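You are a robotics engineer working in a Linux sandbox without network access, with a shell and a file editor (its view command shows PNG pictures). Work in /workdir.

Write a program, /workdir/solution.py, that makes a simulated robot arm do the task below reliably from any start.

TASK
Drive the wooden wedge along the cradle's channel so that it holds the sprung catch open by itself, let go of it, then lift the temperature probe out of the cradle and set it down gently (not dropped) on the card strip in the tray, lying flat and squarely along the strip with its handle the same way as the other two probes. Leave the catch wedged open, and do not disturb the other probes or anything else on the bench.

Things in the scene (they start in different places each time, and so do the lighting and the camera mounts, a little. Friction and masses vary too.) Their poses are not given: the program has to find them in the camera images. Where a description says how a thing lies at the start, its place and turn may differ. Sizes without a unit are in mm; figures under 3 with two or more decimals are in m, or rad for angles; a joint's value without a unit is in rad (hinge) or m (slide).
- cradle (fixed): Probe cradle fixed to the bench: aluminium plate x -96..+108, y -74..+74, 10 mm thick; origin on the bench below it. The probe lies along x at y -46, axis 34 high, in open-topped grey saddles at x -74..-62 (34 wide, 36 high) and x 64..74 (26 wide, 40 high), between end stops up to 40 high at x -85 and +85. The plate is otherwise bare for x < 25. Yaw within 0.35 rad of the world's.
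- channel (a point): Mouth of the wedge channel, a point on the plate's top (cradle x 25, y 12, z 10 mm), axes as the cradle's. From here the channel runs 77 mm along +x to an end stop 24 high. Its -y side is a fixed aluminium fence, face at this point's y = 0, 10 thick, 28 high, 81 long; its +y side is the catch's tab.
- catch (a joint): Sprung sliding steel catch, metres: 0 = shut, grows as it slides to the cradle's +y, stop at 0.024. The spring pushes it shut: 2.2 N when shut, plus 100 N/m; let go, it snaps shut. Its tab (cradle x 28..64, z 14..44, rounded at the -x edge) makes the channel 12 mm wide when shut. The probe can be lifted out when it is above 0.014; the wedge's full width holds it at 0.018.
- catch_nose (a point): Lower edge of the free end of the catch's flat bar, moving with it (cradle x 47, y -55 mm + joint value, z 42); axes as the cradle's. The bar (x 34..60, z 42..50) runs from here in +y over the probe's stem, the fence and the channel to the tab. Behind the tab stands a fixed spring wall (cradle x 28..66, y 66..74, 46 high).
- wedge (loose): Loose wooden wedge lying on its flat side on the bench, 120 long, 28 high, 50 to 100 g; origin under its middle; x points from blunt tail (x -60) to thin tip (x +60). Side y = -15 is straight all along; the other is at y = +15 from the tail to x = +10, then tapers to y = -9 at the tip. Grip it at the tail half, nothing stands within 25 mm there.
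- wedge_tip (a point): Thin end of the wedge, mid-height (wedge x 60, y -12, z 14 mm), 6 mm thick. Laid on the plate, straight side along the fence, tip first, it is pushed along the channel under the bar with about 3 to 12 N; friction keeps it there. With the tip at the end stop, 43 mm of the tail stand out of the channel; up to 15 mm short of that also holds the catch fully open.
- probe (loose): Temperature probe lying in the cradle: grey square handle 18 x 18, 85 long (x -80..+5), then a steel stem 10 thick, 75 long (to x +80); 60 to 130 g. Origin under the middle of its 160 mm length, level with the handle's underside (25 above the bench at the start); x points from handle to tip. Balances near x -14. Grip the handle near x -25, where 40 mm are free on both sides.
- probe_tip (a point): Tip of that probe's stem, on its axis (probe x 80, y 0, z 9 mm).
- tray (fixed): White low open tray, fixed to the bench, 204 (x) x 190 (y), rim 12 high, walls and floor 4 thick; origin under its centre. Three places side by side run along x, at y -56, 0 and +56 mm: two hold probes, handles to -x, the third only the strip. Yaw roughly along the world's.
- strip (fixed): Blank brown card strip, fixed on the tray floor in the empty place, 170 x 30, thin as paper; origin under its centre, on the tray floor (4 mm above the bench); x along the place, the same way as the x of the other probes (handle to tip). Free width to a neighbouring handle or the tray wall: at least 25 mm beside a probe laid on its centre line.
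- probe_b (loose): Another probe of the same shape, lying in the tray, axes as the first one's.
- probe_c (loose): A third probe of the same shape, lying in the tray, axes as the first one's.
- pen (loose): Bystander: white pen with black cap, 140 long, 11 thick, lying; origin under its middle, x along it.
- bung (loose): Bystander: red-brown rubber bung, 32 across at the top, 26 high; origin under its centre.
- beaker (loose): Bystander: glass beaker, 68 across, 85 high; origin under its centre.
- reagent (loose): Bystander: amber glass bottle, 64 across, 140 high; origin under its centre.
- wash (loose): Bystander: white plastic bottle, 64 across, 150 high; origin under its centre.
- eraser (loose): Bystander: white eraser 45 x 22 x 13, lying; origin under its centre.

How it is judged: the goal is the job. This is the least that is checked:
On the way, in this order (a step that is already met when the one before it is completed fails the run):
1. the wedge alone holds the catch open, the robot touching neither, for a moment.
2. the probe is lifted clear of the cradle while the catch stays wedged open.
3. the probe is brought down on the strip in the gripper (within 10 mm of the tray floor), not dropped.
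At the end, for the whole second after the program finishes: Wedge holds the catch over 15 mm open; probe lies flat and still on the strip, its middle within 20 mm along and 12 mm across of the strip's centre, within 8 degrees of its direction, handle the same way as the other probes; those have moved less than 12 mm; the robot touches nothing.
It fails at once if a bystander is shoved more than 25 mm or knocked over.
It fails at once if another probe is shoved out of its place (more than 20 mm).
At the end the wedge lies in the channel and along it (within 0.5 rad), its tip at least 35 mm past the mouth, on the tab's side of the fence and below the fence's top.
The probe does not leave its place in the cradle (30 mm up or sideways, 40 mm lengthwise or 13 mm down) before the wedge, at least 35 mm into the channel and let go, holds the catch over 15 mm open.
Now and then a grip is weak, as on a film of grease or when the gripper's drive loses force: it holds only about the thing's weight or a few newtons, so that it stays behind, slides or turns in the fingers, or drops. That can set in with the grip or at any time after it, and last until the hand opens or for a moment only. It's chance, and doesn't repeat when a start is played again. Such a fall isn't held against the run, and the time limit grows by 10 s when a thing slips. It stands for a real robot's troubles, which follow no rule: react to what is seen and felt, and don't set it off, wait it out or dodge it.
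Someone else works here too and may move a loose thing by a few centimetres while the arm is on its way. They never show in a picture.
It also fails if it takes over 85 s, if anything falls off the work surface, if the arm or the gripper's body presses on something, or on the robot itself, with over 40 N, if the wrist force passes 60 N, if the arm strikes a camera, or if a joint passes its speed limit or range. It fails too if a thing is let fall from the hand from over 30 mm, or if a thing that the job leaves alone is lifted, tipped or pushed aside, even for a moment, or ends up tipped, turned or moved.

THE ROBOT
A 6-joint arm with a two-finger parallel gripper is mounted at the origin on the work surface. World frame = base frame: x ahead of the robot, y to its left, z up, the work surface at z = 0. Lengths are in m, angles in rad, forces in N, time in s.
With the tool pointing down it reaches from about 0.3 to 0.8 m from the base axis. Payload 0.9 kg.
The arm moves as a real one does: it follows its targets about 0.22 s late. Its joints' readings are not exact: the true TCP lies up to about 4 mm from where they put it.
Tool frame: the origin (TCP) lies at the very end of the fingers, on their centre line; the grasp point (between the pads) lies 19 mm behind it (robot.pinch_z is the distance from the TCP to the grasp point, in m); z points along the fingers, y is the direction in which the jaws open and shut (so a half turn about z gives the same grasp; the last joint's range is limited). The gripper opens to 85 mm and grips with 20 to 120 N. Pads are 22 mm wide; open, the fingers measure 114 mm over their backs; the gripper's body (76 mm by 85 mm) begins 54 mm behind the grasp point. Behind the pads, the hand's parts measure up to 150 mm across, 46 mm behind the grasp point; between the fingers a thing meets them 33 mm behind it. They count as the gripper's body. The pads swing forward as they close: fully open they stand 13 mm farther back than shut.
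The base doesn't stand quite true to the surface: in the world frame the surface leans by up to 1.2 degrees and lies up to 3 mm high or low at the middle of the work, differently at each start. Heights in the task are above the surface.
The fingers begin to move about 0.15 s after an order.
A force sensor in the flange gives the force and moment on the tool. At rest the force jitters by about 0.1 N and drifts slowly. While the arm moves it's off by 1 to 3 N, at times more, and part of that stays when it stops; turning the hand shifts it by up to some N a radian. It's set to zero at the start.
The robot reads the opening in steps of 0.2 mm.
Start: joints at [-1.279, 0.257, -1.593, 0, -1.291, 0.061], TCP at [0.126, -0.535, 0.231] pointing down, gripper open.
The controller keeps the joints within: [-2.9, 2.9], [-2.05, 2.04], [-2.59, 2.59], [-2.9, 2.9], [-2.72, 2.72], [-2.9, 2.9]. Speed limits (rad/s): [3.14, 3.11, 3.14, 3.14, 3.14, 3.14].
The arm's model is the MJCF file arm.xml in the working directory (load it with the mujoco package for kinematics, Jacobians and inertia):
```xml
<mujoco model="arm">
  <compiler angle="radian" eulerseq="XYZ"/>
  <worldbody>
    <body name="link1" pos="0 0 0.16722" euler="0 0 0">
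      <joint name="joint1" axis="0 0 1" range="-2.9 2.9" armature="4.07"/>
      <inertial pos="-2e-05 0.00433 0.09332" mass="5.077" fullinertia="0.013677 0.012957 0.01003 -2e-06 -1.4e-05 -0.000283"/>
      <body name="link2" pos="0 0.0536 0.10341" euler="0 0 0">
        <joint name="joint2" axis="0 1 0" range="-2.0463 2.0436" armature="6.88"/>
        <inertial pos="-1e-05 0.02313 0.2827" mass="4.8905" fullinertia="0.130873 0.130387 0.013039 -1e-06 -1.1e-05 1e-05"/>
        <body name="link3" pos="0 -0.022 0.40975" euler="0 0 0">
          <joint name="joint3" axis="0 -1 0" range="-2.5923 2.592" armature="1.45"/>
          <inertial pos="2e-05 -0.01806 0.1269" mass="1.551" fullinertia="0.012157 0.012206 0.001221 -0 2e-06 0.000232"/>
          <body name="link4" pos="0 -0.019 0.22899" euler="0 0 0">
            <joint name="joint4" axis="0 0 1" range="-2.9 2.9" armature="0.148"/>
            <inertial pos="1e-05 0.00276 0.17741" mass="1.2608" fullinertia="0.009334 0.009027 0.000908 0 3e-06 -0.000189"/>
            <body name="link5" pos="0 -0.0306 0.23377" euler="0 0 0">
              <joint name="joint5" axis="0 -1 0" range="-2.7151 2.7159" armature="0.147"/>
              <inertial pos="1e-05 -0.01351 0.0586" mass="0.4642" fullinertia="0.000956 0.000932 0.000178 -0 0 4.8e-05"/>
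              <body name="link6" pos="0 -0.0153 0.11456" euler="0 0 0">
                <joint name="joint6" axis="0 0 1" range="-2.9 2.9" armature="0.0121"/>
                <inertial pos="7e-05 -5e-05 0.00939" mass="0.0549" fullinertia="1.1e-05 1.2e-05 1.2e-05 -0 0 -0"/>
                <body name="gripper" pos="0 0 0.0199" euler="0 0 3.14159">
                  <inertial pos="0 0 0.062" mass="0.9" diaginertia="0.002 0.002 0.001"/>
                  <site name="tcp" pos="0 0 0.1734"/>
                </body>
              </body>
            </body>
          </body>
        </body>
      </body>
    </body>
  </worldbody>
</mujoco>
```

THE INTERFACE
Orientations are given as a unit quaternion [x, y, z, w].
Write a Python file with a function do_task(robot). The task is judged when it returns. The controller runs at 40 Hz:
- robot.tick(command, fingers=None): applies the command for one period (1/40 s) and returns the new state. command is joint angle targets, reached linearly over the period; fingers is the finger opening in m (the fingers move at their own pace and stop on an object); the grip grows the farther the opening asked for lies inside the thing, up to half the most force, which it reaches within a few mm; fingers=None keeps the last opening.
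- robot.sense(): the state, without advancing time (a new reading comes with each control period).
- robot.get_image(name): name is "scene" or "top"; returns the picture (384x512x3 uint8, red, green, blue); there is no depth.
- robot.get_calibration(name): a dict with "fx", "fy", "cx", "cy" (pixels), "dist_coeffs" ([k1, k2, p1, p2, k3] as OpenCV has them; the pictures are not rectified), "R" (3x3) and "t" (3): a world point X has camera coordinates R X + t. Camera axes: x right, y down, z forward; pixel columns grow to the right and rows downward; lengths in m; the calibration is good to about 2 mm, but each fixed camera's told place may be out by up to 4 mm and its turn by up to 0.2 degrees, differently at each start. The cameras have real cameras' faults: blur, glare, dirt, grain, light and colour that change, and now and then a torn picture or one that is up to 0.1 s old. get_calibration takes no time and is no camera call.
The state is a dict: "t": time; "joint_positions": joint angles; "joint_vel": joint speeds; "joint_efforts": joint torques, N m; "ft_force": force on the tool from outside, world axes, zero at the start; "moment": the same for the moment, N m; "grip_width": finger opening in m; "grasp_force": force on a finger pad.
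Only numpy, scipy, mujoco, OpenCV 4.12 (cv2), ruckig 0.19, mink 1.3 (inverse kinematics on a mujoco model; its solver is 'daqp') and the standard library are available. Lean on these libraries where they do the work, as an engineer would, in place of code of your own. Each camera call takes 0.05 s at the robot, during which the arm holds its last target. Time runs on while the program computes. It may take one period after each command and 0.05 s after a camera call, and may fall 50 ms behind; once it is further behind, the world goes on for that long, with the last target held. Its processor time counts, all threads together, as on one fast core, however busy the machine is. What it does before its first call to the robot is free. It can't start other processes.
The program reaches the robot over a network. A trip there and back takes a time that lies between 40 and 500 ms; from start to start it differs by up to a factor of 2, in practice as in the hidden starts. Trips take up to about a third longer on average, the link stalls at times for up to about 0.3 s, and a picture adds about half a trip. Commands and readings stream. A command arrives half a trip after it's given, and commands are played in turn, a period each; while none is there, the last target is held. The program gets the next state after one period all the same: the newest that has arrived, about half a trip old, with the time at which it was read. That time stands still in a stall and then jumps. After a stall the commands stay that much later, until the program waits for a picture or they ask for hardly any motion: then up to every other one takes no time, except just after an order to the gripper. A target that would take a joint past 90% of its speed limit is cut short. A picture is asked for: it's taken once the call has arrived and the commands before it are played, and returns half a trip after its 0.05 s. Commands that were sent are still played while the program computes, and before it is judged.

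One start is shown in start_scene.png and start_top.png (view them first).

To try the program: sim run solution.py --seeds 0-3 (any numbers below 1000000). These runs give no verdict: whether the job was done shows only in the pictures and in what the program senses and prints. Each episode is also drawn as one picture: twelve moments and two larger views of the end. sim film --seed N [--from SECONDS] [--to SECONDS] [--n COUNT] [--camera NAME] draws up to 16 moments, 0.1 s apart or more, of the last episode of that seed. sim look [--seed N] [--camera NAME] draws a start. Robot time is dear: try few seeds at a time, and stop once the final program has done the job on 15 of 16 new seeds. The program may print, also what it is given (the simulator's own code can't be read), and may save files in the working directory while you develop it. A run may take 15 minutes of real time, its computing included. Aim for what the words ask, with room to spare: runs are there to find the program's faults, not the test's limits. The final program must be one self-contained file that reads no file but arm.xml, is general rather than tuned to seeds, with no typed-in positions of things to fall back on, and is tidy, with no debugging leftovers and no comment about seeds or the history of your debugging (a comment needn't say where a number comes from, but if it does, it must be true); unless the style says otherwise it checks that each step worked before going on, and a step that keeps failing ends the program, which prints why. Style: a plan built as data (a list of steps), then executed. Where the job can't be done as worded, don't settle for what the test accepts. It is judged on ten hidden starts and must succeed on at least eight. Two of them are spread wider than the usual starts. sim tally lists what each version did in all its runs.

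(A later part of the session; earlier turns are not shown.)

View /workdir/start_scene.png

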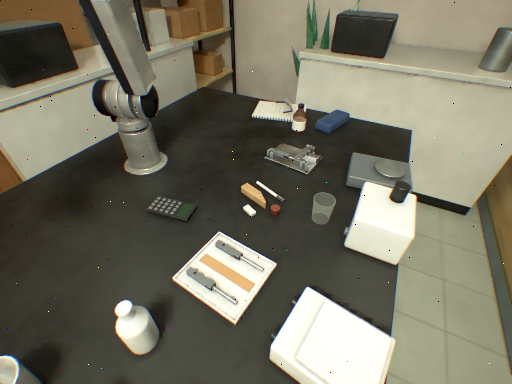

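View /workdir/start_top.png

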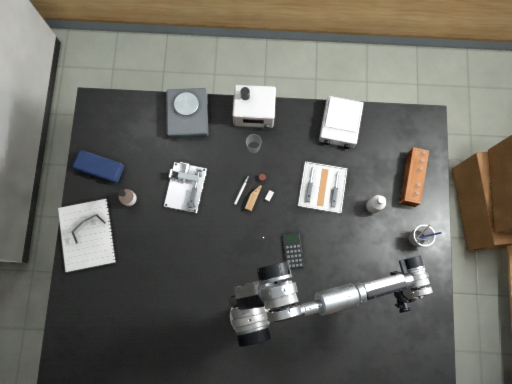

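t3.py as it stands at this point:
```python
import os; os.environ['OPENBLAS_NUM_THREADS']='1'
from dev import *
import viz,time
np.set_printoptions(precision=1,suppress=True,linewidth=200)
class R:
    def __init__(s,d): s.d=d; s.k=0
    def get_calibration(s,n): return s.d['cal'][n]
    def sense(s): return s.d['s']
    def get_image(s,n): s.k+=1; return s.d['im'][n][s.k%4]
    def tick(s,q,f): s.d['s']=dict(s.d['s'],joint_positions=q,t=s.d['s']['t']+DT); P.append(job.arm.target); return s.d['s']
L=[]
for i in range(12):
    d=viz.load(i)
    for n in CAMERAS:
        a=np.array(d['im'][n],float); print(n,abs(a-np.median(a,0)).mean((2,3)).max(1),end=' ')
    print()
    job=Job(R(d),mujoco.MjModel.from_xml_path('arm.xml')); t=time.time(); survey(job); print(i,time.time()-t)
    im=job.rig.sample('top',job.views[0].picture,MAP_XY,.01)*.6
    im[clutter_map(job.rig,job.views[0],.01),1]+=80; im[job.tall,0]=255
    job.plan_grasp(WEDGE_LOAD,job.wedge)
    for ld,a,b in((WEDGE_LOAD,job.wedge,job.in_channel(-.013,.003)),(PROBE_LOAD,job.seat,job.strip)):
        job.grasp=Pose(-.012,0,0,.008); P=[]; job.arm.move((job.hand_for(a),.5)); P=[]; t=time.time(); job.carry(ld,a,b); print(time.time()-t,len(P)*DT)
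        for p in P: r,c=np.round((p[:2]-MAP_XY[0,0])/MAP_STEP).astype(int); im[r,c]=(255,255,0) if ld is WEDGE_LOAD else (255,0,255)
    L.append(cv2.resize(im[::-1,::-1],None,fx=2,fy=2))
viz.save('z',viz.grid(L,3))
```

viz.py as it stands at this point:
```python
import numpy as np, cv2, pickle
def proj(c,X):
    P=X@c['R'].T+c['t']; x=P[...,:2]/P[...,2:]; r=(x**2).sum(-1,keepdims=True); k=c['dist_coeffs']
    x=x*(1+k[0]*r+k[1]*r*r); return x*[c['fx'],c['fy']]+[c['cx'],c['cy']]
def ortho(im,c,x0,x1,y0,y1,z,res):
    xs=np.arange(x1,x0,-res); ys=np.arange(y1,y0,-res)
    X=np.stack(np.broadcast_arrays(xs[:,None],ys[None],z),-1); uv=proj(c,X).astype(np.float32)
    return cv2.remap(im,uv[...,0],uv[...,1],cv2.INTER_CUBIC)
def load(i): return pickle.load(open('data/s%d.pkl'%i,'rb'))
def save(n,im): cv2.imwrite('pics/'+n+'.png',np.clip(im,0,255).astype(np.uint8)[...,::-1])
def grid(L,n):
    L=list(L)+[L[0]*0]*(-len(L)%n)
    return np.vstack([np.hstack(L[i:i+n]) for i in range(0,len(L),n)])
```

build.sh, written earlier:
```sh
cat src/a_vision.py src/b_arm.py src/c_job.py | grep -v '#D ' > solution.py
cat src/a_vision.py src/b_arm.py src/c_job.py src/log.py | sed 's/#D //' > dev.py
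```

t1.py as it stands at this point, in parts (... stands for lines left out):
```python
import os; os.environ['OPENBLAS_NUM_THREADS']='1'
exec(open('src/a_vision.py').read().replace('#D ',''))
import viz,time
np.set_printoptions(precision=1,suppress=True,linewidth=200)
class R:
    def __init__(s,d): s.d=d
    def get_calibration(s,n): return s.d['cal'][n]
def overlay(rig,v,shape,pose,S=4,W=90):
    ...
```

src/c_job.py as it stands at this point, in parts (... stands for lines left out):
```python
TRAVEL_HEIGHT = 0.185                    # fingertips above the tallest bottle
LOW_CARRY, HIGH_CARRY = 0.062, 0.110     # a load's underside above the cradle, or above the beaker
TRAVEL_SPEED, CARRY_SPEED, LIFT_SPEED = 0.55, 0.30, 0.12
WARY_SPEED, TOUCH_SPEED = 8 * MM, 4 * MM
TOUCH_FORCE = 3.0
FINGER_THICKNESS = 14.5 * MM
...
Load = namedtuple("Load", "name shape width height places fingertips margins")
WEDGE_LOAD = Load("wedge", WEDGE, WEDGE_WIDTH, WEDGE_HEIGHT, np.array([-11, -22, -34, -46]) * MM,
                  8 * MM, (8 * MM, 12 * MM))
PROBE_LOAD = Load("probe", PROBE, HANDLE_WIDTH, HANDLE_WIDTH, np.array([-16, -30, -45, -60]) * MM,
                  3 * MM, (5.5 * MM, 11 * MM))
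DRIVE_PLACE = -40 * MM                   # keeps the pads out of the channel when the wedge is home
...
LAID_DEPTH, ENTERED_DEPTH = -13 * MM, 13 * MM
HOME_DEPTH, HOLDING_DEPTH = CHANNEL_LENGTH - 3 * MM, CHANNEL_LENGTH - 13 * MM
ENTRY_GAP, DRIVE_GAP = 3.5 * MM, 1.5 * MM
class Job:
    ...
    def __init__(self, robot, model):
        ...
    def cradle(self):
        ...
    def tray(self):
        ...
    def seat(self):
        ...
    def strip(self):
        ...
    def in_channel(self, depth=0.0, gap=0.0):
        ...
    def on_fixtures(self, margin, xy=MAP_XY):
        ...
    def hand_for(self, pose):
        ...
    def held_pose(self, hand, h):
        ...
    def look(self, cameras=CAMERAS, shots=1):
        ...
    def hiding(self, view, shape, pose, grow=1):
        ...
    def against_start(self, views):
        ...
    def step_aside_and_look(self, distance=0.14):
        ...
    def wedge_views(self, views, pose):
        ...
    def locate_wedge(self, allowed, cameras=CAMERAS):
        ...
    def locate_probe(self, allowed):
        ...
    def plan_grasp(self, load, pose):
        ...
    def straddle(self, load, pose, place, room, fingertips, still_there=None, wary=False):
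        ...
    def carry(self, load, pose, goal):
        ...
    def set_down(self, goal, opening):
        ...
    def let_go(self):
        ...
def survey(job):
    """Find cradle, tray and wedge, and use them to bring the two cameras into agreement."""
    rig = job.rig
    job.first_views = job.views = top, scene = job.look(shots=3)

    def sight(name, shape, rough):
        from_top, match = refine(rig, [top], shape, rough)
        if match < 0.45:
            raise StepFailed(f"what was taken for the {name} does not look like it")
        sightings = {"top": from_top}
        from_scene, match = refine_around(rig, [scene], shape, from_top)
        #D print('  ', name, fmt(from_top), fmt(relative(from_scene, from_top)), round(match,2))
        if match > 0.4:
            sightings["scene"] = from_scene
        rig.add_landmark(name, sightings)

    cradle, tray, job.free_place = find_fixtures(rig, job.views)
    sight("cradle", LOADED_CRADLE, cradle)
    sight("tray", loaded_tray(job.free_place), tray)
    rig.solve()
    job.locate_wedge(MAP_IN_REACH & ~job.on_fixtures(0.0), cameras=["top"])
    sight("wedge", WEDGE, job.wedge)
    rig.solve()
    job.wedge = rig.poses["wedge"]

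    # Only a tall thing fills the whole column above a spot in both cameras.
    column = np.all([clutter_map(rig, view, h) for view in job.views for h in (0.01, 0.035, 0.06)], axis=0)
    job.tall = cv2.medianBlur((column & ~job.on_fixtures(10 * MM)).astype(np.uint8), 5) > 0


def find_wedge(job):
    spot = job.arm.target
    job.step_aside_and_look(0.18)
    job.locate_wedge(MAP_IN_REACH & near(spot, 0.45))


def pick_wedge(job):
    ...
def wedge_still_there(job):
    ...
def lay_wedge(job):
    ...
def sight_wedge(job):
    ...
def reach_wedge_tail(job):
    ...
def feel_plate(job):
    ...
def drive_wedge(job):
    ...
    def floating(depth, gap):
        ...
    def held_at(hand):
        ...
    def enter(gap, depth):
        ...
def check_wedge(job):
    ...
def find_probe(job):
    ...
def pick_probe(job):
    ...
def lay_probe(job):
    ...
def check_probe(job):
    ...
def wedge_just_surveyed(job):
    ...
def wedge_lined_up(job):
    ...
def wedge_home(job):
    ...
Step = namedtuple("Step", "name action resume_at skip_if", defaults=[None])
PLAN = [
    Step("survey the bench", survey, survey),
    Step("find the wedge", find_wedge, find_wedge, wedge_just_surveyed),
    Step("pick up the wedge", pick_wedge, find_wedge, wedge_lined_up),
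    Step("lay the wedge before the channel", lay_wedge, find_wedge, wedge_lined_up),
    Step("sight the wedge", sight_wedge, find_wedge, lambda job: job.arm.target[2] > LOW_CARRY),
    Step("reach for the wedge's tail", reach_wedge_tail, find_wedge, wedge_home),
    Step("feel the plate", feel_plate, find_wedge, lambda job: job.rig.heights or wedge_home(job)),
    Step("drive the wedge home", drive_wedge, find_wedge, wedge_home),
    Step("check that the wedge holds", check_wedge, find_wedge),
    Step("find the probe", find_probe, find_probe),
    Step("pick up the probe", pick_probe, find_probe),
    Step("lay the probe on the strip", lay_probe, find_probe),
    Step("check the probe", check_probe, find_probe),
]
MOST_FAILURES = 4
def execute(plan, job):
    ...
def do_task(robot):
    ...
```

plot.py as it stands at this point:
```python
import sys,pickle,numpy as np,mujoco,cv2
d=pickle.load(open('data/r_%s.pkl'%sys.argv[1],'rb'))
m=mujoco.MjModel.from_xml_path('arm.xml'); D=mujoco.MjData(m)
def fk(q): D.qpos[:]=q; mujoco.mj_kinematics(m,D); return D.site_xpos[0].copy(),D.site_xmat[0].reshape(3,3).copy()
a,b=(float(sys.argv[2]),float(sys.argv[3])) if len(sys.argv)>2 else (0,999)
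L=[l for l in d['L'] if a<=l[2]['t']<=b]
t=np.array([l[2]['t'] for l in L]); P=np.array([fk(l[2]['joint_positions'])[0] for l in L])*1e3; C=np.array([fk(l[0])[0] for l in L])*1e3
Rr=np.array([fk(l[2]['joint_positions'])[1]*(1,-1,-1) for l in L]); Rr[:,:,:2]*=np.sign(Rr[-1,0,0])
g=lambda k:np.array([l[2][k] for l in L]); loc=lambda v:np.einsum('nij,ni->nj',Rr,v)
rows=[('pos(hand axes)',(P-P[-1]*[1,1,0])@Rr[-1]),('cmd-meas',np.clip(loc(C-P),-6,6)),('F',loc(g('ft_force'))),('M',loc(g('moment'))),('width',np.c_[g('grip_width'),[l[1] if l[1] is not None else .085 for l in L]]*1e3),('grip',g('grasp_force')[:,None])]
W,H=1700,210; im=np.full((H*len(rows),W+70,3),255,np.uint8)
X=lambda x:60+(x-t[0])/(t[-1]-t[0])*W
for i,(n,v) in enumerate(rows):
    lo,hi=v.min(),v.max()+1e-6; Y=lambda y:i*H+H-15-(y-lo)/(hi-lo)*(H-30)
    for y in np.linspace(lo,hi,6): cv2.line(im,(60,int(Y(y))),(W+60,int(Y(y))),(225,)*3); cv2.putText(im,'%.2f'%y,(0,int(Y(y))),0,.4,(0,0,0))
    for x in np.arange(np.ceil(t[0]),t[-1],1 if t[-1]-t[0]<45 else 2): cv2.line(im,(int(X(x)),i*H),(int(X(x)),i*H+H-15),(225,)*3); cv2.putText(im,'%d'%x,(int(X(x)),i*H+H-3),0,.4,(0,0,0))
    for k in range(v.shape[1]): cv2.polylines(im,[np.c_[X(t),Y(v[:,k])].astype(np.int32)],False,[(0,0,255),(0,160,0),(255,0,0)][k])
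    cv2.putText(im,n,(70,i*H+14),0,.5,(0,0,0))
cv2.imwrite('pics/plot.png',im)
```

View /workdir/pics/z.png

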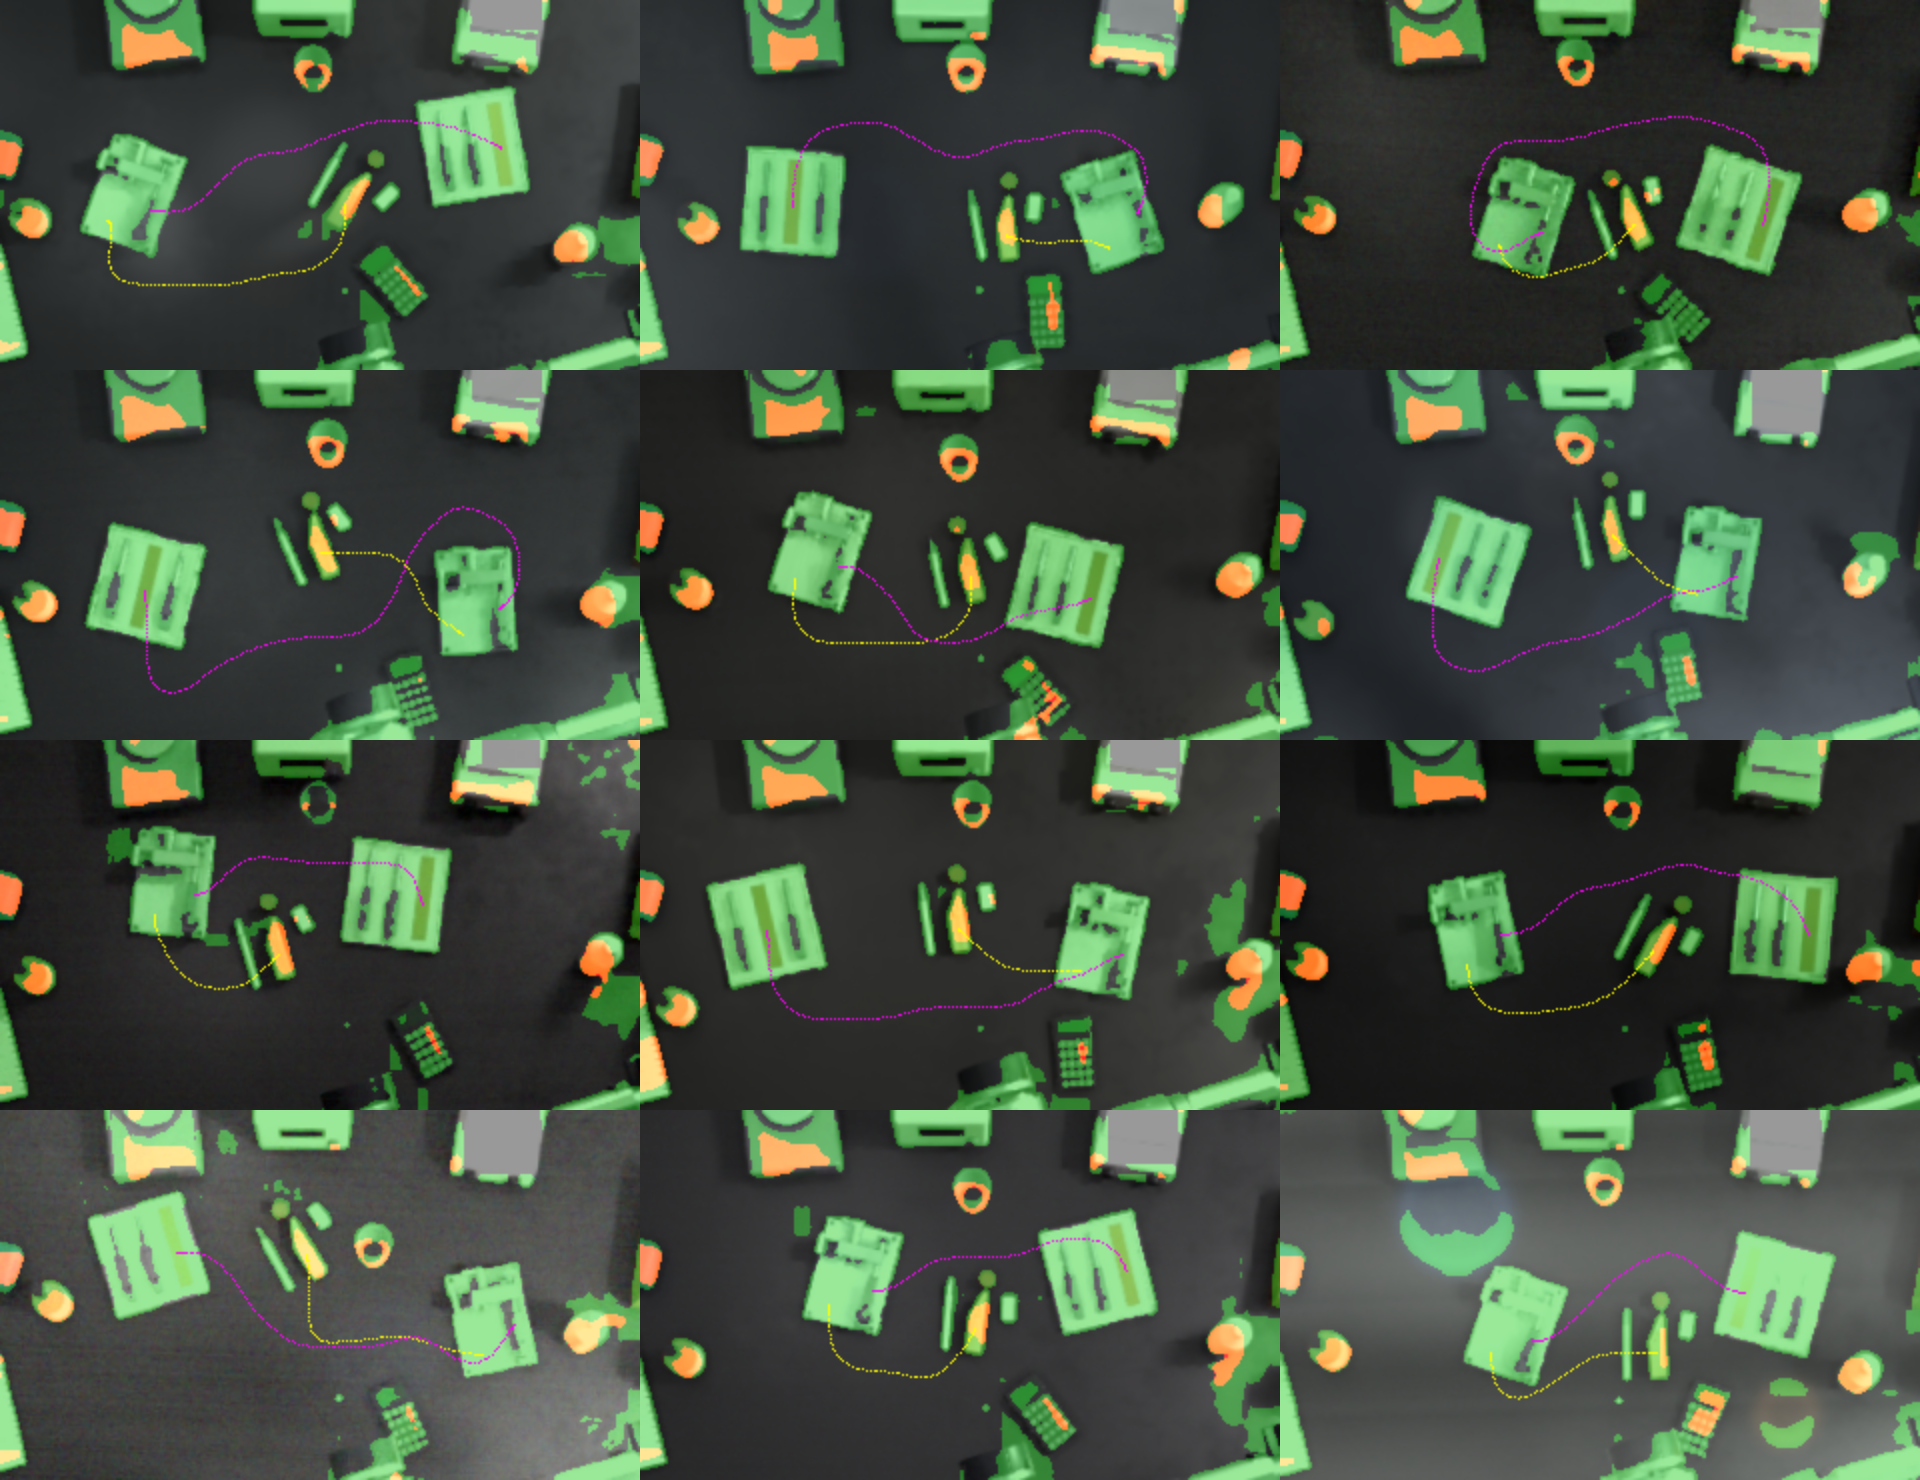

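```bash
cd /workdir; cat > ed.py <<'E'
class Ed:
    def __init__(s,f): s.f='/workdir/src/'+f; s.s=open(s.f).read()
    def __call__(s,a,b):
        assert s.s.count(a)==1,(s.s.count(a),a); s.s=s.s.replace(a,b); open(s.f,'w').write(s.s)
    def between(s,a,b,new):
        i=s.s.index(a); j=s.s.index(b,i); s.s=s.s[:i]+new+s.s[j:]; open(s.f,'w').write(s.s)
A,B,C=Ed('a_vision.py'),Ed('b_arm.py'),Ed('c_job.py')
E
python - <<'E'
from ed import *
C.between("    # Only a tall","def find_wedge",'''    # Only a tall thing fills the whole column above a spot in both cameras.
    column = np.all([clutter_map(rig, scene, h) for h in np.linspace(0.01, 0.07, 6)], axis=0)
    column &= clutter_map(rig, top, 0.06) & ~job.on_fixtures(10 * MM) & ~within(job.wedge, WEDGE[0], 15 * MM)
    job.tall = cv2.medianBlur(column.astype(np.uint8), 5) > 0


''')
E
sh build.sh; python t3.py | grep carry | paste - -; sim run dev.py --seeds 0-3
```

```text
   carry 0.118 0.714 tall 0.1146	   carry 0.07 0.986 tall 0.12951481
   carry 0.07 0.213 tall 0.122886	   carry 0.07 1.008 tall 0.1157516
   carry 0.07 0.718 tall 0.12316683	   carry 0.07 0.733 tall 0.1251892
   carry 0.07 0.348 tall 0.16044007	   carry 0.07 1.266 tall 0.1217344
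   carry 0.07 0.551 tall 0.14898005	   carry 0.07 0.975 tall 0.12431844
   carry 0.07 0.224 tall 0.14465442	   carry 0.07 0.882 tall 0.14134003
   carry 0.07 0.462 tall 0.21392018	   carry 0.07 0.791 tall 0.1179144
   carry 0.07 0.285 tall 0.13917722	   carry 0.07 0.88 tall 0.1293744
   carry 0.07 0.501 tall 0.14788446	   carry 0.118 0.73 tall 0.09858963
   carry 0.118 0.494 tall 0.091680005	   carry 0.118 0.816 tall 0.102128804
   carry 0.07 0.47 tall 0.2215602	   carry 0.07 0.878 tall 0.1506372
   carry 0.07 0.436 tall 0.12049844	   carry 0.07 0.522 tall 0.13145284
seed 0: ran (41.98 s, 2.04 s of it while the program computed)
  peaks (forces smoothed over 0.04 s; joint_speed as a share of its limit): {'wrist_N': 21.35, 'joint_speed': 0.4}
  printed:
      0.0 survey the bench
       cradle [508.2 376.3 -19.6   0. ] [-14.2   9.2   0.5   0. ] 0.63
       tray [ 609.8 -304.8    8.9    0. ] [-7.3 -0.9  0.3  0. ] 0.72
       wedge [500.  -59.5 -30.3   0. ] in channel [ 177.9 -436.5  -10.7  -10. ] 0.56 0.9
       wedge [500.  -59.4 -30.3   0. ] [-3.3  0.9  0.3  0. ] 0.9
      0.0 pick up the wedge
       rooms [34.5 34.2 33.6 33.6]
       still 4.8417 [-2.4  0.5  0.8  0. ] 0.84
       grip 8.1833 0.02895 62.201324701309204 [-4.6 -0.2 21.5]
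      8.2 lay the wedge before the channel
       carry 0.118 0.699 tall 0.1146
       touch 17.0333 1.2
     17.4 sight the wedge
       wedge [469.  417.  -19.2  10. ] in channel [-11.6   1.9   0.5   0. ] 0.4 0.71
       laid error [ 1.4 -1.6  0.5  0. ] now [-11.6   2.1  -0.    0. ]
     18.6 reach for the wedge's tail
       still 20.9 [-3.3  4.6  0.6  0. ] 0.62
     23.7 feel the plate
       plate 25.8167 3.5
     26.7 drive the wedge home
       grip 27.2917 0.028757 62.07278609275818 [-4.8 -1.2 -0.8]
       enter 30.6167 [-5.1 -1.4 -0.7] [-5.  -1.2 -0.4] False
       fence 32.0167 [13.1 -0.8  0.1  0. ]
       driven 35.6417 [72.9  1.5 -0.   0. ] [-2.1 -3.9  0.2]
     36.0 check that the wedge holds
       wedge [ 500.9  364.5 -116.7   10. ] in channel [ 36.7 -37.5 -97.1   0. ] 0.34 0.17
    37.2 s: could not check that the wedge holds: the wedge is not to be seen lying flat
     37.2 find the wedge
       wedge [512.3 361.9 -85.6  10. ] in channel [ 48.2 -36.1 -66.    0. ] 0.33 0.21
    37.2 s: could not find the wedge: the wedge is not to be seen lying flat
     37.2 find the wedge
       wedge [518.4 360.7 -74.1  10. ] in channel [ 54.4 -35.3 -54.5   0. ] 0.34 0.21
    37.2 s: could not find the wedge: the wedge is not to be seen lying flat
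     37.2 find the wedge
       wedge [516.3 407.5 -75.3  10. ] in channel [ 36.7   8.1 -55.7   0. ] 0.34 0.13
    37.2 s: could not find the wedge: the wedge is not to be seen lying flat
     37.2 find the wedge
       wedge [507.7 397.8 108.2  10. ] in channel [ 31.8  -3.9 127.8   0. ] 0.34 0.08
    37.2 s: could not find the wedge: the wedge is not to be seen lying flat
    Stopped: 'find the wedge' failed 4 times: the wedge is not to be seen lying flat
    KEY f1357
seed 1: ran (54.64 s, 1.43 s of it while the program computed)
  peaks (forces smoothed over 0.04 s; joint_speed as a share of its limit): {'wrist_N': 20.69, 'joint_speed': 0.31}
  printed:
      0.0 survey the bench
       cradle [ 463.5 -302.9   18.1    0. ] [  4.5 -12.9  -0.4   0. ] 0.69
       tray [491.1 338.4  -3.8   0. ] [  7.9 -11.6  -0.3   0. ] 0.75
       wedge [439.4 -93.7   6.5   0. ] in channel [ 74.9 187.1 -11.6 -10. ] 0.54 0.98
       wedge [439.3 -93.8   6.4   0. ] [-1.2  1.  -0.7  0. ] 0.82
      0.0 pick up the wedge
       rooms [28.4 26.7 26.7 26.7]
       still 5.3917 [ 0.6  0.1 -0.7  0. ] 0.75
       grip 8.7917 0.02895 62.214592695236206 [ 0.7  5.6 21.2]
      8.8 lay the wedge before the channel
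       carry 0.07 0.209 tall 0.1195716
       touch 14.8667 1.8
     15.3 sight the wedge
       wedge [ 412.1 -291.4   18.3   10. ] in channel [-12.6   7.8   0.2   0. ] 0.56 0.79
       laid error [0.4 4.4 0.2 0. ] now [-12.4   7.4  -0.    0. ]
     16.5 reach for the wedge's tail
       still 19.0167 [ 0.4  0.2 -0.3  0. ] 0.6
     21.9 feel the plate
       plate 23.8417 4.1
     24.8 drive the wedge home
       grip 25.3667 0.028757 60.98206043243408 [ 0.6  5.3 -1. ]
       enter 28.9917 [ 0.8  5.4 -0.6] [ 0.2  4.5 -0.7] False
       fence 30.6667 [12.7 -2.3  0.1  0. ]
       driven 34.3667 [73.   1.4  0.   0. ] [-3.6 -0.   6.1]
     34.8 check that the wedge holds
       wedge [ 498.6 -277.4   17.5   10. ] in channel [72.3  0.1 -0.6  0. ] 0.45 0.79
     36.0 find the probe
     36.0 pick up the probe
       grip 41.4917 0.016405 62.56440997123718 [-1.4  8.3 14.3]
     41.5 lay the probe on the strip
       carry 0.113 0.974 tall 0.1081116
       touch 51.0167 1.7
     51.4 check the probe
       final [-0.7 -6.8 -0.4  0. ] 0.61
    Done: the catch is wedged open and the probe lies on the strip.
    KEY f2f01
seed 2: ran (60.93 s, 1.67 s of it while the program computed)
  peaks (forces smoothed over 0.04 s; joint_speed as a share of its limit): {'wrist_N': 22.81, 'joint_speed': 0.32}
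  printed:
      0.0 survey the bench
       cradle [461.3 151.6 -16.6   0. ] [-8.4  0.6  0.6  0. ] 0.65
       tray [ 480.4 -280.4  -18.1    0. ] [-3.1 -0.1  0.4  0. ] 0.69
       wedge [460.5 -65.8  23.9   0. ] in channel [ 100.8 -234.9   40.5  -10. ] 0.54 0.96
       wedge [460.5 -65.9  24.    0. ] [-0.8  1.2  0.4  0. ] 0.76
      0.0 pick up the wedge
       rooms [34.4 34.4 36.4 36.4]
       still 5.975 [-0.8  1.7 -1.   0. ] 0.81
       grip 9.5083 0.028757 61.45713686943054 [-1.1  1.9 23. ]
      9.5 lay the wedge before the channel
       carry 0.07 0.702 tall 0.12266124
       touch 17.1333 2.5
     17.6 sight the wedge
       wedge [421.  192.8 -16.4  10. ] in channel [-10.8   1.8   0.2   0. ] 0.41 0.74
       laid error [ 2.1 -1.7  0.2  0. ] now [-10.9   2.    0.    0. ]
     18.8 reach for the wedge's tail
       still 21.3667 [-7.2  3.4  0.4  0. ] 0.79
       still 21.3667 [-7.4  3.5  0.3  0. ] 0.79
    21.4 s: could not reach for the wedge's tail: the wedge has been moved
     21.4 find the wedge
       wedge [420.5 194.8 -16.8  10. ] in channel [-11.6   2.1  -0.2   0. ] 0.41 0.73
     23.2 reach for the wedge's tail
       still 25.825 [-6.   3.2  0.1  0. ] 0.79
     28.8 feel the plate
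       plate 31.3583 1.8
     32.3 drive the wedge home
       grip 32.9333 0.028757 59.30768609046936 [-0.7  1.  -1.2]
       enter 36.3083 [-0.3  0.9 -0.9] [-0.6  1.6 -1.1] False
       fence 37.3833 [13.1  0.5  0.1  0. ]
       driven 41.0833 [73.   1.5  0.   0. ] [-1.9 -3.1 -0.1]
     41.5 check that the wedge holds
       wedge [502.2 170.7 -15.4  10. ] in channel [73.6  1.7  1.2  0. ] 0.36 0.68
     42.7 find the probe
     42.7 pick up the probe
       grip 48.3917 0.016405 62.17896580696106 [-0.4  2.5 16.2]
     48.4 lay the probe on the strip
       carry 0.065 0.75 tall 0.123672426
       touch 57.0917 -1.7
     57.5 check the probe
       final [ 0.7  3.1 -0.8  0. ] 0.58
    Done: the catch is wedged open and the probe lies on the strip.
    KEY c0fb6
seed 3: ran (34.55 s, 1.62 s of it while the program computed)
  peaks (forces smoothed over 0.04 s; joint_speed as a share of its limit): {'wrist_N': 19.93, 'joint_speed': 0.31}
  printed:
      0.0 survey the bench
       cradle [ 428.9 -315.9    3.2    0. ] [ 2.9 -0.1  0.8  0. ] 0.58
       tray [467.  345.5 -13.4   0. ] [0.  0.1 1.2 0. ] 0.83
       wedge [543.7  -1.7  22.3   0. ] in channel [165.7 279.5  19.1 -10. ] 0.47 0.97
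       wedge [543.8  -1.7  22.3   0. ] [-1.8  2.7  2.7  0. ] 0.71
      0.0 pick up the wedge
       rooms [32.  32.  31.5 31.5]
       still 5.325 [-0.3  2.2  0.9  0. ] 0.72
       grip 8.675 0.028757 62.8191876411438 [-2.2  0.2 19.5]
      8.7 lay the wedge before the channel
       carry 0.07 0.349 tall 0.16044007
       touch 16.275 -2.6
     16.7 sight the wedge
       wedge [ 382.9 -287.2    5.    10. ] in channel [-10.4   3.2   1.8   0. ] 0.54 0.8
       laid error [ 2.6 -0.3  1.8  0. ] now [-10.4   3.2  -0.    0. ]
     17.9 reach for the wedge's tail
       still 20.325 [-7.9  0.1  4.8  0. ] 0.68
       still 20.325 [-8.2  0.1  4.7  0. ] 0.68
    20.3 s: could not reach for the wedge's tail: the wedge has been moved
     20.3 find the wedge
       wedge [ 382.9 -286.9    5.    10. ] in channel [-10.4   3.3   1.8   0. ] 0.54 0.79
     22.0 reach for the wedge's tail
       still 24.4417 [-8.7  0.4  3.2  0. ] 0.67
       still 24.4417 [-8.7  0.3  3.1  0. ] 0.68
    24.4 s: could not reach for the wedge's tail: the wedge has been moved
     24.4 find the wedge
       wedge [ 383. -287.    5.   10.] in channel [-10.2   3.2   1.8   0. ] 0.54 0.8
     26.1 reach for the wedge's tail
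       still 28.5583 [-8.9  0.4  3.2  0. ] 0.68
       still 28.5583 [-8.6  0.4  3.2  0. ] 0.67
    28.6 s: could not reach for the wedge's tail: the wedge has been moved
     28.6 find the wedge
       wedge [ 382.8 -286.9    5.3   10. ] in channel [-10.4   3.2   2.1   0. ] 0.55 0.79
     30.2 reach for the wedge's tail
       still 32.6917 [-8.6  0.4  3.   0. ] 0.68
       still 32.6917 [-8.7  0.4  2.8  0. ] 0.67
    32.7 s: could not reach for the wedge's tail: the wedge has been moved
    Stopped: 'reach for the wedge's tail' failed 4 times: the wedge has been moved
    KEY 185f3
seed 0 drawn, picture: /workdir/pics/film_17_0.png
seed 1 drawn, picture: /workdir/pics/film_17_1.png
seed 2 drawn, picture: /workdir/pics/film_17_2.png
seed 3 drawn, picture: /workdir/pics/film_17_3.png
4 run
```

```bash
cd /workdir; cat > show.py <<'E'
# show.py key cam x y half idx... : crops of logged pictures about a world point
import sys; from viz import *
def crop(d,i,x,y,half=40,S=5):
    t,n,im,q=d['I'][i]; c=proj(d['cal'][n],np.array([x,y,.02])).astype(int)
    o=cv2.resize(cv2.getRectSubPix(im,(2*half+1,)*2,(int(c[0]),int(c[1]))),(400,400),interpolation=cv2.INTER_CUBIC)
    cv2.putText(o,'%d %s %.1f'%(i,n,t),(3,14),0,.5,(0,255,0)); return o
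def run(k): return pickle.load(open('data/r_%s.pkl'%k,'rb'))
E
python - <<'E'
from show import *
L=[]
d=run('f1357'); L+=[crop(d,i,.5,.38,32) for i in(7,8,9,10,11)]
d=run('185f3'); L+=[crop(d,i,.41,-.3,45) for i in(7,8,9)]
d=run('f2f01'); L+=[crop(d,i,.49,.338,32) for i in(-2,-1)]+[crop(d,i,.45,-.3,40) for i in(7,8,9,10,11)]
save('z',grid(L,5))
E
python plot.py f2f01 21 53
```

View /workdir/pics/z.png

View /workdir/pics/plot.png

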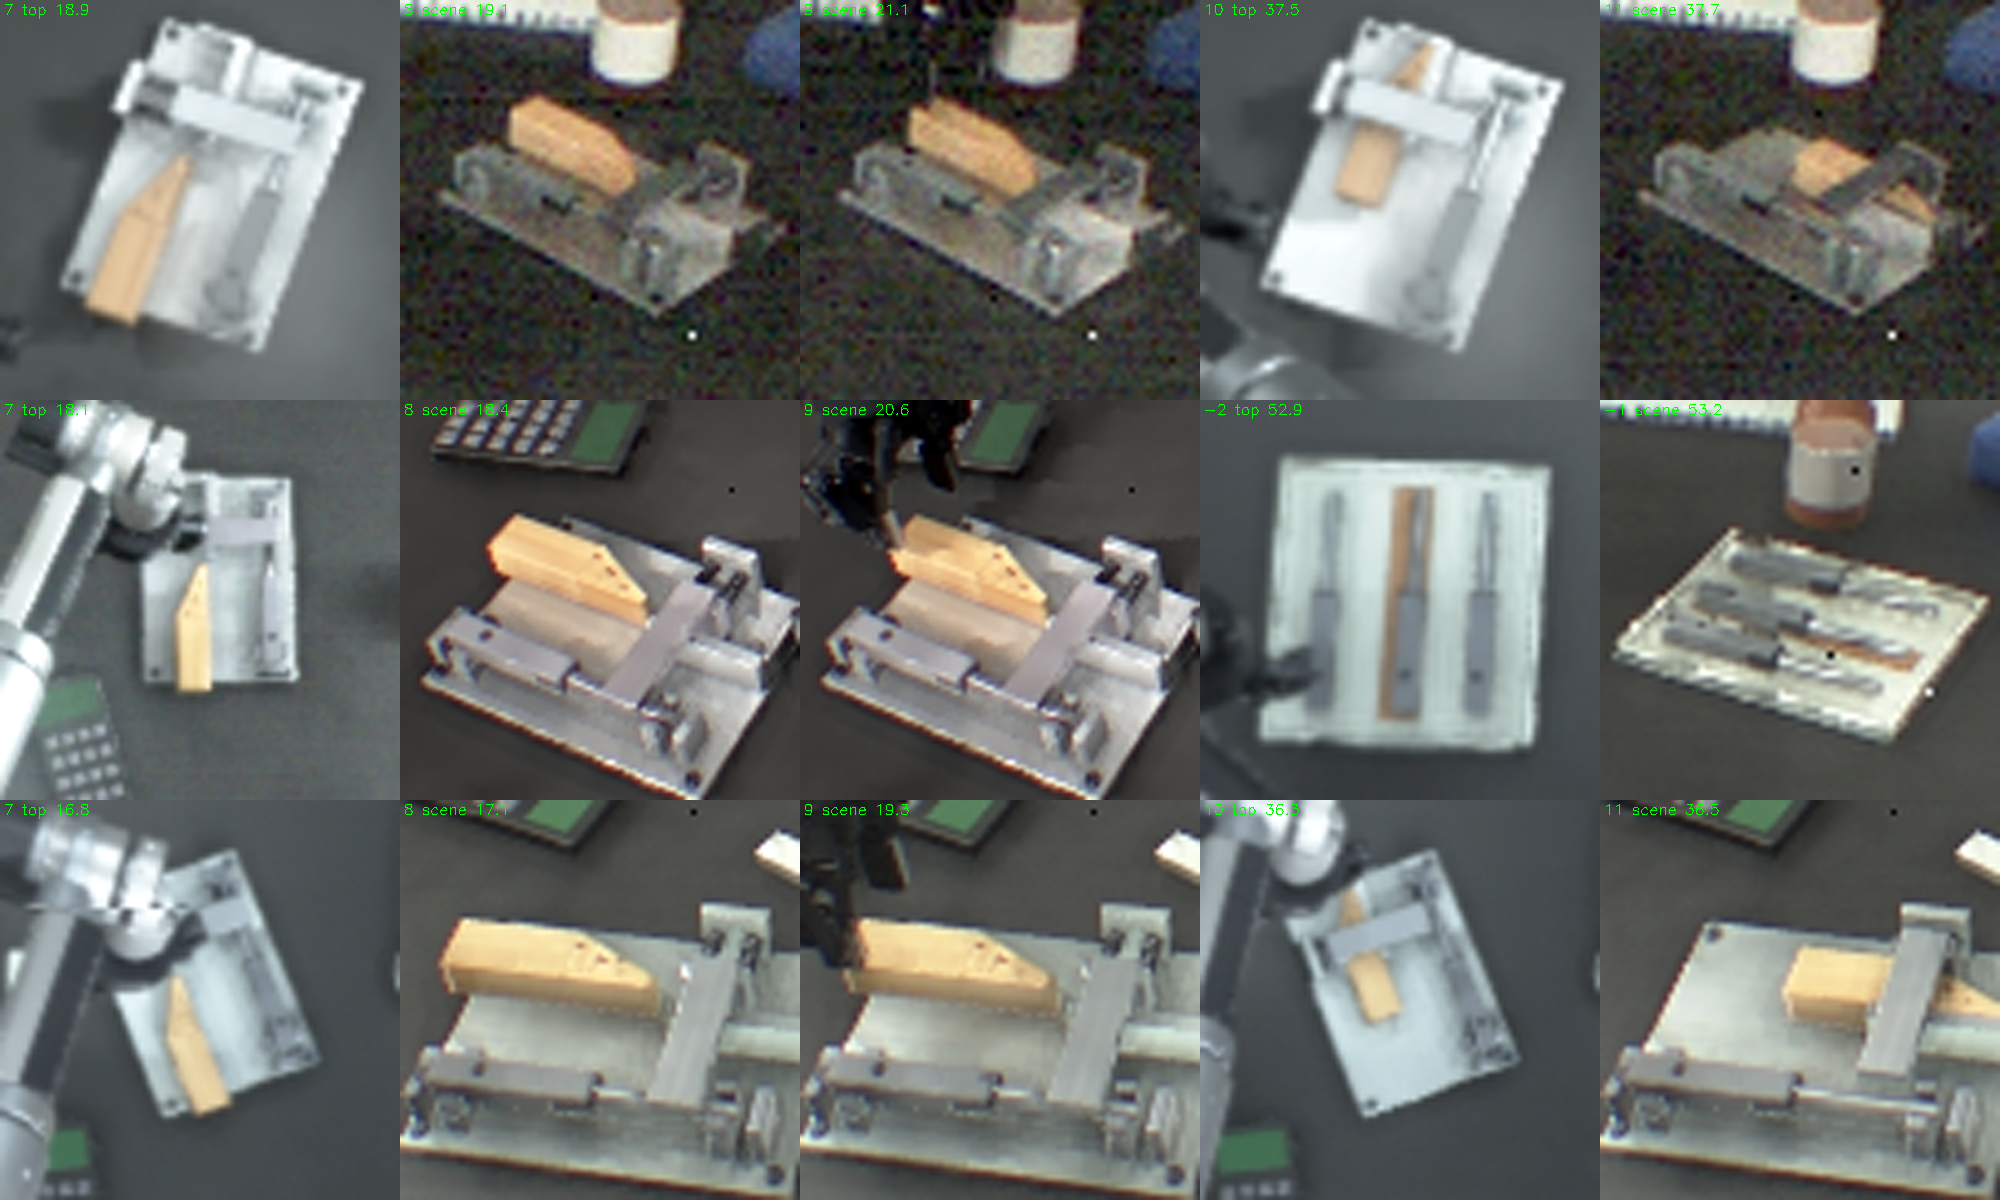

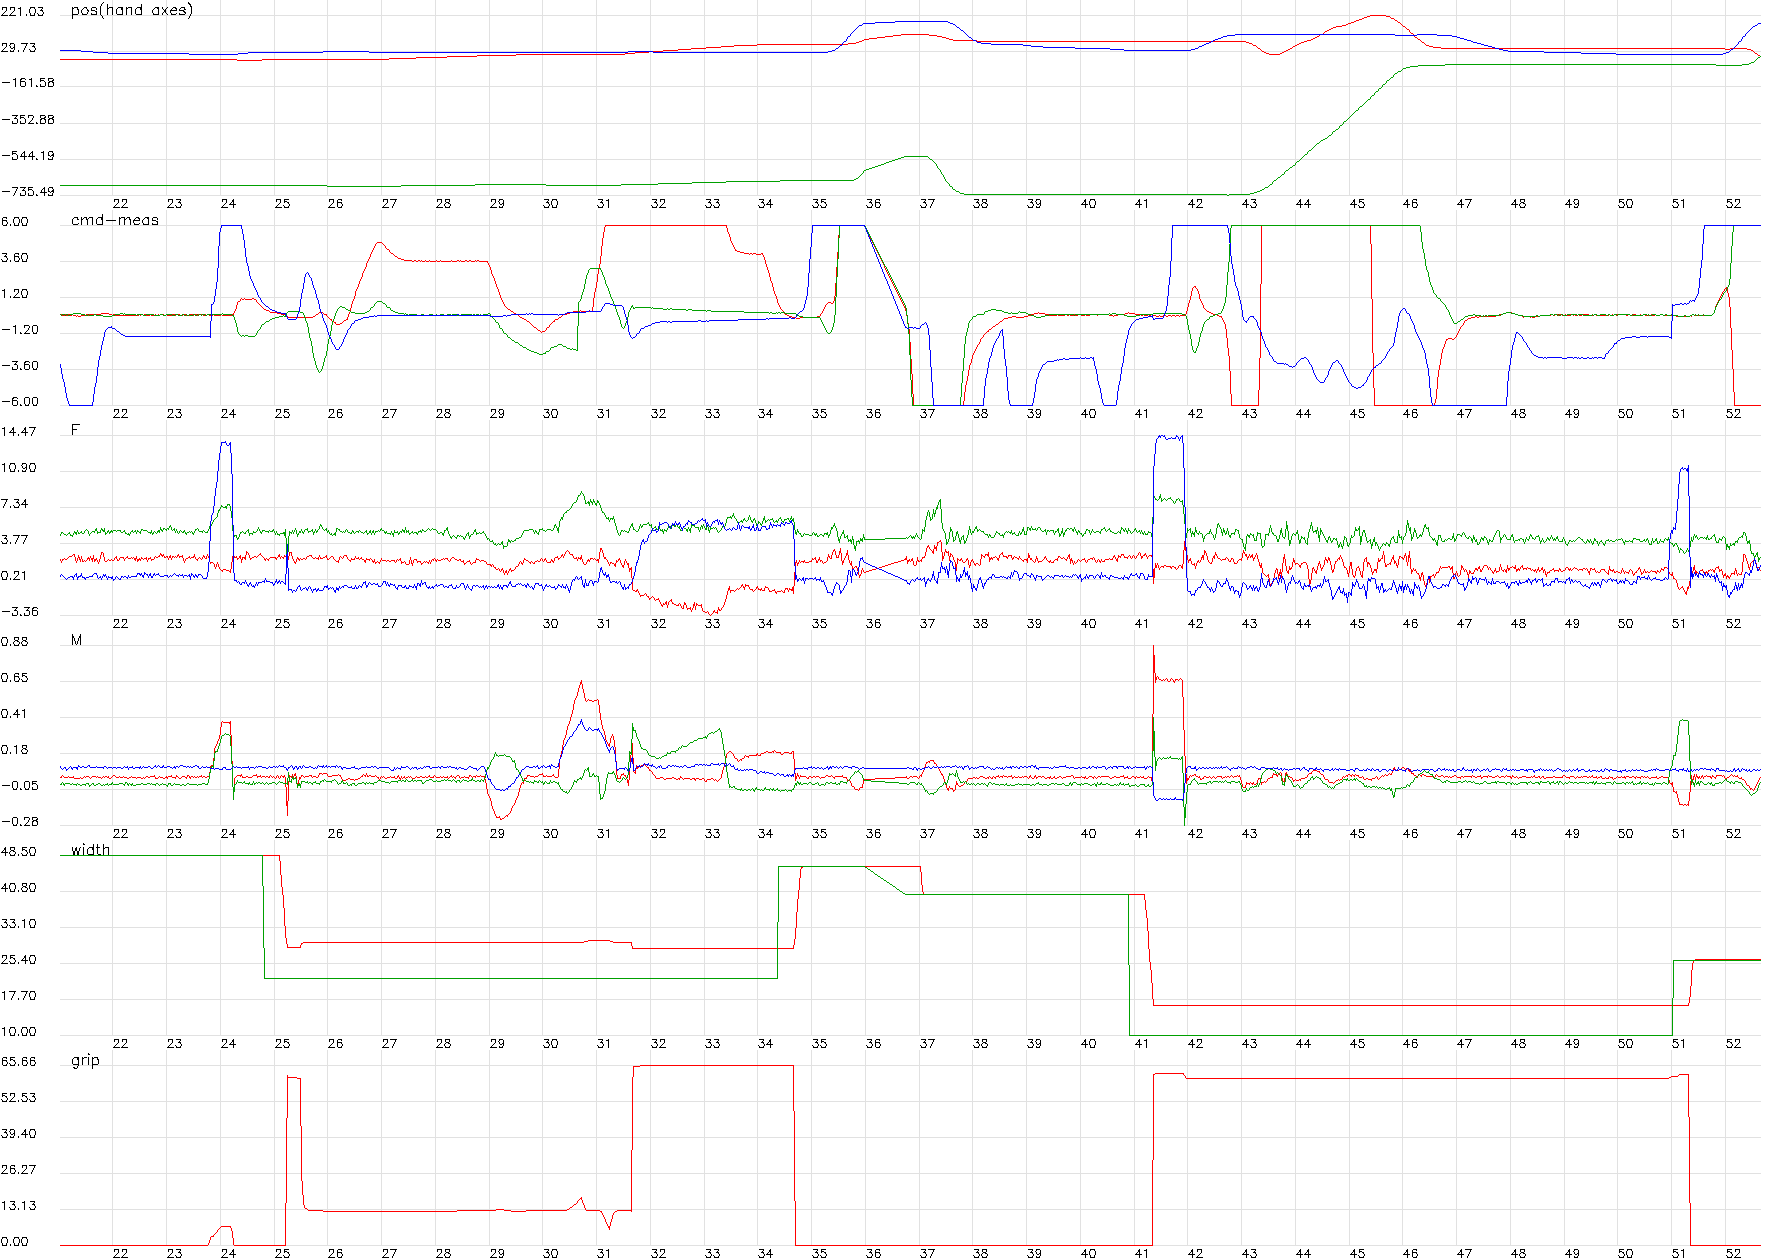

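```bash
cd /workdir; cat > replay.py <<'E'
import os; os.environ['OPENBLAS_NUM_THREADS']='1'
from dev import *
import dev,viz,time,pickle,io,contextlib
np.set_printoptions(precision=1,suppress=True,linewidth=200)
class R:
    def __init__(s,k): s.d=pickle.load(open('data/r_%s.pkl'%k,'rb')); s.st=dict(s.d['L'][0][2]); s.pos={n:0 for n in CAMERAS}
    def get_calibration(s,n): return s.d['cal'][n]
    def sense(s): return s.st
    def get_image(s,n):
        i=s.pos[n]
        while s.d['I'][i][1]!=n: i+=1
        s.pos[n]=i+1; return s.d['I'][i][2]
def start(k):
    job=Job(R(k),mujoco.MjModel.from_xml_path('arm.xml'))
    with contextlib.redirect_stdout(io.StringIO()): survey(job)
    return job
def at(job,i,cams=CAMERAS):
    r=job.robot; i%=len(r.d['I']); r.pos={n:i for n in CAMERAS}; q=r.d['I'][i][3]; a=job.arm
    w=min(r.d['L'],key=lambda l:abs(l[2]['t']-r.d['I'][i][0]))[2]['grip_width']
    a.state=dict(a.state,joint_positions=q,grip_width=w); a.configuration.update(q); a.target=a.measured()
    return job.look(cams)
E
python - <<'E'
from replay import *
for k,ii in(('f1357',(7,10)),('f2f01',(7,10)),('c0fb6',(7,14)),('185f3',(7,))):
  job=start(k)
  for i,dep,g in zip(ii,(-.013,.073),(.0035,0)):
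    vs=at(job,i); p0=job.in_channel(dep,g); print(k,i)
    W=lambda p:np.dstack([woodiness(p)]*3)
    wv=job.wedge_views(vs,p0); bv=job.against_start(vs)
    for name,V in(('wood',wv),('wood+bd',[w._replace(backdrop=W(b.backdrop)) for w,b in zip(wv,bv)]),('rgb',[w._replace(picture=b.picture) for w,b in zip(wv,bv)]),('rgb+bd',[b._replace(hidden=w.hidden) for w,b in zip(wv,bv)])):
        print('  %-8s'%name,*[(str(fmt(relative(p,p0))[:3]),round(float(q),2)) for p,q in(refine(job.rig,v,WEDGE,p0) for v in(V[:1],V[1:],V))])
E
```

```text
f1357 7
  wood     ('[ 1.4 -1.7  0.7]', 0.97) ('[-2.6  3.7 -2.1]', 0.69) ('[ 1.3 -1.6  0.5]', 0.71)
  wood+bd  ('[ 1.3 -1.7  0.8]', 0.96) ('[-3.   3.9 -2. ]', 0.71) ('[ 1.  -1.6  0.4]', 0.73)
  rgb      ('[-2.5 -2.9  1.8]', 0.33) ('[-1.9  4.6  2.7]', 0.71) ('[-2.6  4.   2.1]', 0.46)
  rgb+bd   ('[ 2.3 -2.  -0.6]', 0.84) ('[-2.   4.7  3. ]', 0.82) ('[ 1.5 -0.1  0.2]', 0.79)
f1357 10
  wood     ('[ 1.6 -0.3  1. ]', 0.89) ('[-4.5  8.4 -1. ]', 0.63) ('[ 1.4 -0.2  0.8]', 0.61)
  wood+bd  ('[ 1.2 -0.2  0.9]', 0.88) ('[-3.9  7.4 -1.5]', 0.6) ('[ 1.2 -0.1  1.1]', 0.6)
  rgb      ('[0.7 4.1 4.4]', 0.36) ('[-4.2 12.6  9.4]', 0.54) ('[0.3 5.  4.2]', 0.44)
  rgb+bd   ('[-1.4 13.3 16.2]', 0.62) ('[-1.4  7.2  2.5]', 0.54) ('[-1.7 13.1 14.8]', 0.43)
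f2f01 7
  wood     ('[1.9 4.4 0.3]', 0.97) ('[-0.3  4.4  0. ]', 0.64) ('[0.3 4.4 0.2]', 0.8)
  wood+bd  ('[1.5 4.5 0.3]', 0.97) ('[-0.1  4.2  0.1]', 0.67) ('[0.1 4.3 0.2]', 0.81)
  rgb      ('[-0.7  5.5  0.6]', 0.54) ('[ 0.   4.2 -0.9]', 0.57) ('[-0.1  4.3 -0.8]', 0.55)
  rgb+bd   ('[2.8 5.2 0.9]', 0.79) ('[-0.3  4.  -1.4]', 0.82) ('[ 0.2  4.1 -0.8]', 0.76)
f2f01 10
  wood     ('[0.6 0.8 0.2]', 0.82) ('[-1.2 -0.5 -0.5]', 0.76) ('[-0.8 -0.4 -0.5]', 0.78)
  wood+bd  ('[0.6 0.6 0.1]', 0.82) ('[-0.8 -1.  -0.3]', 0.75) ('[-0.8 -0.8 -0.3]', 0.77)
  rgb      ('[-0.3  3.7  4.7]', 0.35) ('[ 0.1 -1.2 -0.3]', 0.58) ('[-0.6 -0.9 -0.5]', 0.49)
  rgb+bd   ('[-0.5  4.5  3.9]', 0.59) ('[-0.2 -1.4 -0.1]', 0.73) ('[-0.5 -1.1 -0.2]', 0.54)
c0fb6 7
  wood     ('[ 2.9 -2.3  0.1]', 0.92) ('[-3.6  1.7 -0.3]', 0.8) ('[ 1.3 -1.5  0. ]', 0.75)
  wood+bd  ('[ 2.9 -2.3 -0.1]', 0.91) ('[-3.6  1.6 -0.1]', 0.79) ('[-0.6 -0.5 -0.1]', 0.76)
  rgb      ('[-0.8 -3.3  1.2]', 0.65) ('[-0.9 -0.2  0.8]', 0.76) ('[-0.6 -0.9  0.6]', 0.67)
  rgb+bd   ('[ 2.3 -3.5 -0.2]', 0.83) ('[-0.2 -0.5  0.8]', 0.85) ('[ 1.1 -1.7  0.1]', 0.82)
c0fb6 14
  wood     ('[2.3 1.5 0.9]', 0.83) ('[-4.5  6.5  0.9]', 0.77) ('[0.8 2.  1.1]', 0.67)
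  wood+bd  ('[2.1 1.4 1. ]', 0.81) ('[-4.6  6.3  1.3]', 0.77) ('[0.3 2.  1.1]', 0.69)
  rgb      ('[ 4.7 -1.5 -1. ]', 0.48) ('[-3.8  3.9  0.4]', 0.72) ('[-0.9  2.4 -0. ]', 0.52)
  rgb+bd   ('[1.8 0.3 0.4]', 0.22) ('[-2.6  3.4  0.4]', 0.59) ('[-1.8  3.1  0.2]', 0.4)
185f3 7
  wood     ('[ 1.3 -0.2  0.9]', 0.94) ('[ 3.1 -0.3  3.1]', 0.64) ('[ 2.6 -0.3  1.7]', 0.8)
  wood+bd  ('[ 0.2 -0.1  0.9]', 0.94) ('[ 3.4 -0.4  3.2]', 0.66) ('[ 2.9 -0.3  1.9]', 0.81)
  rgb      ('[-2.1 -0.8 -0.4]', 0.74) ('[ 4.4 -1.4  2. ]', 0.57) ('[ 5.1 -1.5  1.5]', 0.64)
  rgb+bd   ('[2.1 0.4 1.4]', 0.86) ('[ 5.1 -1.3  1.9]', 0.74) ('[ 4.4 -0.7  2. ]', 0.76)
```

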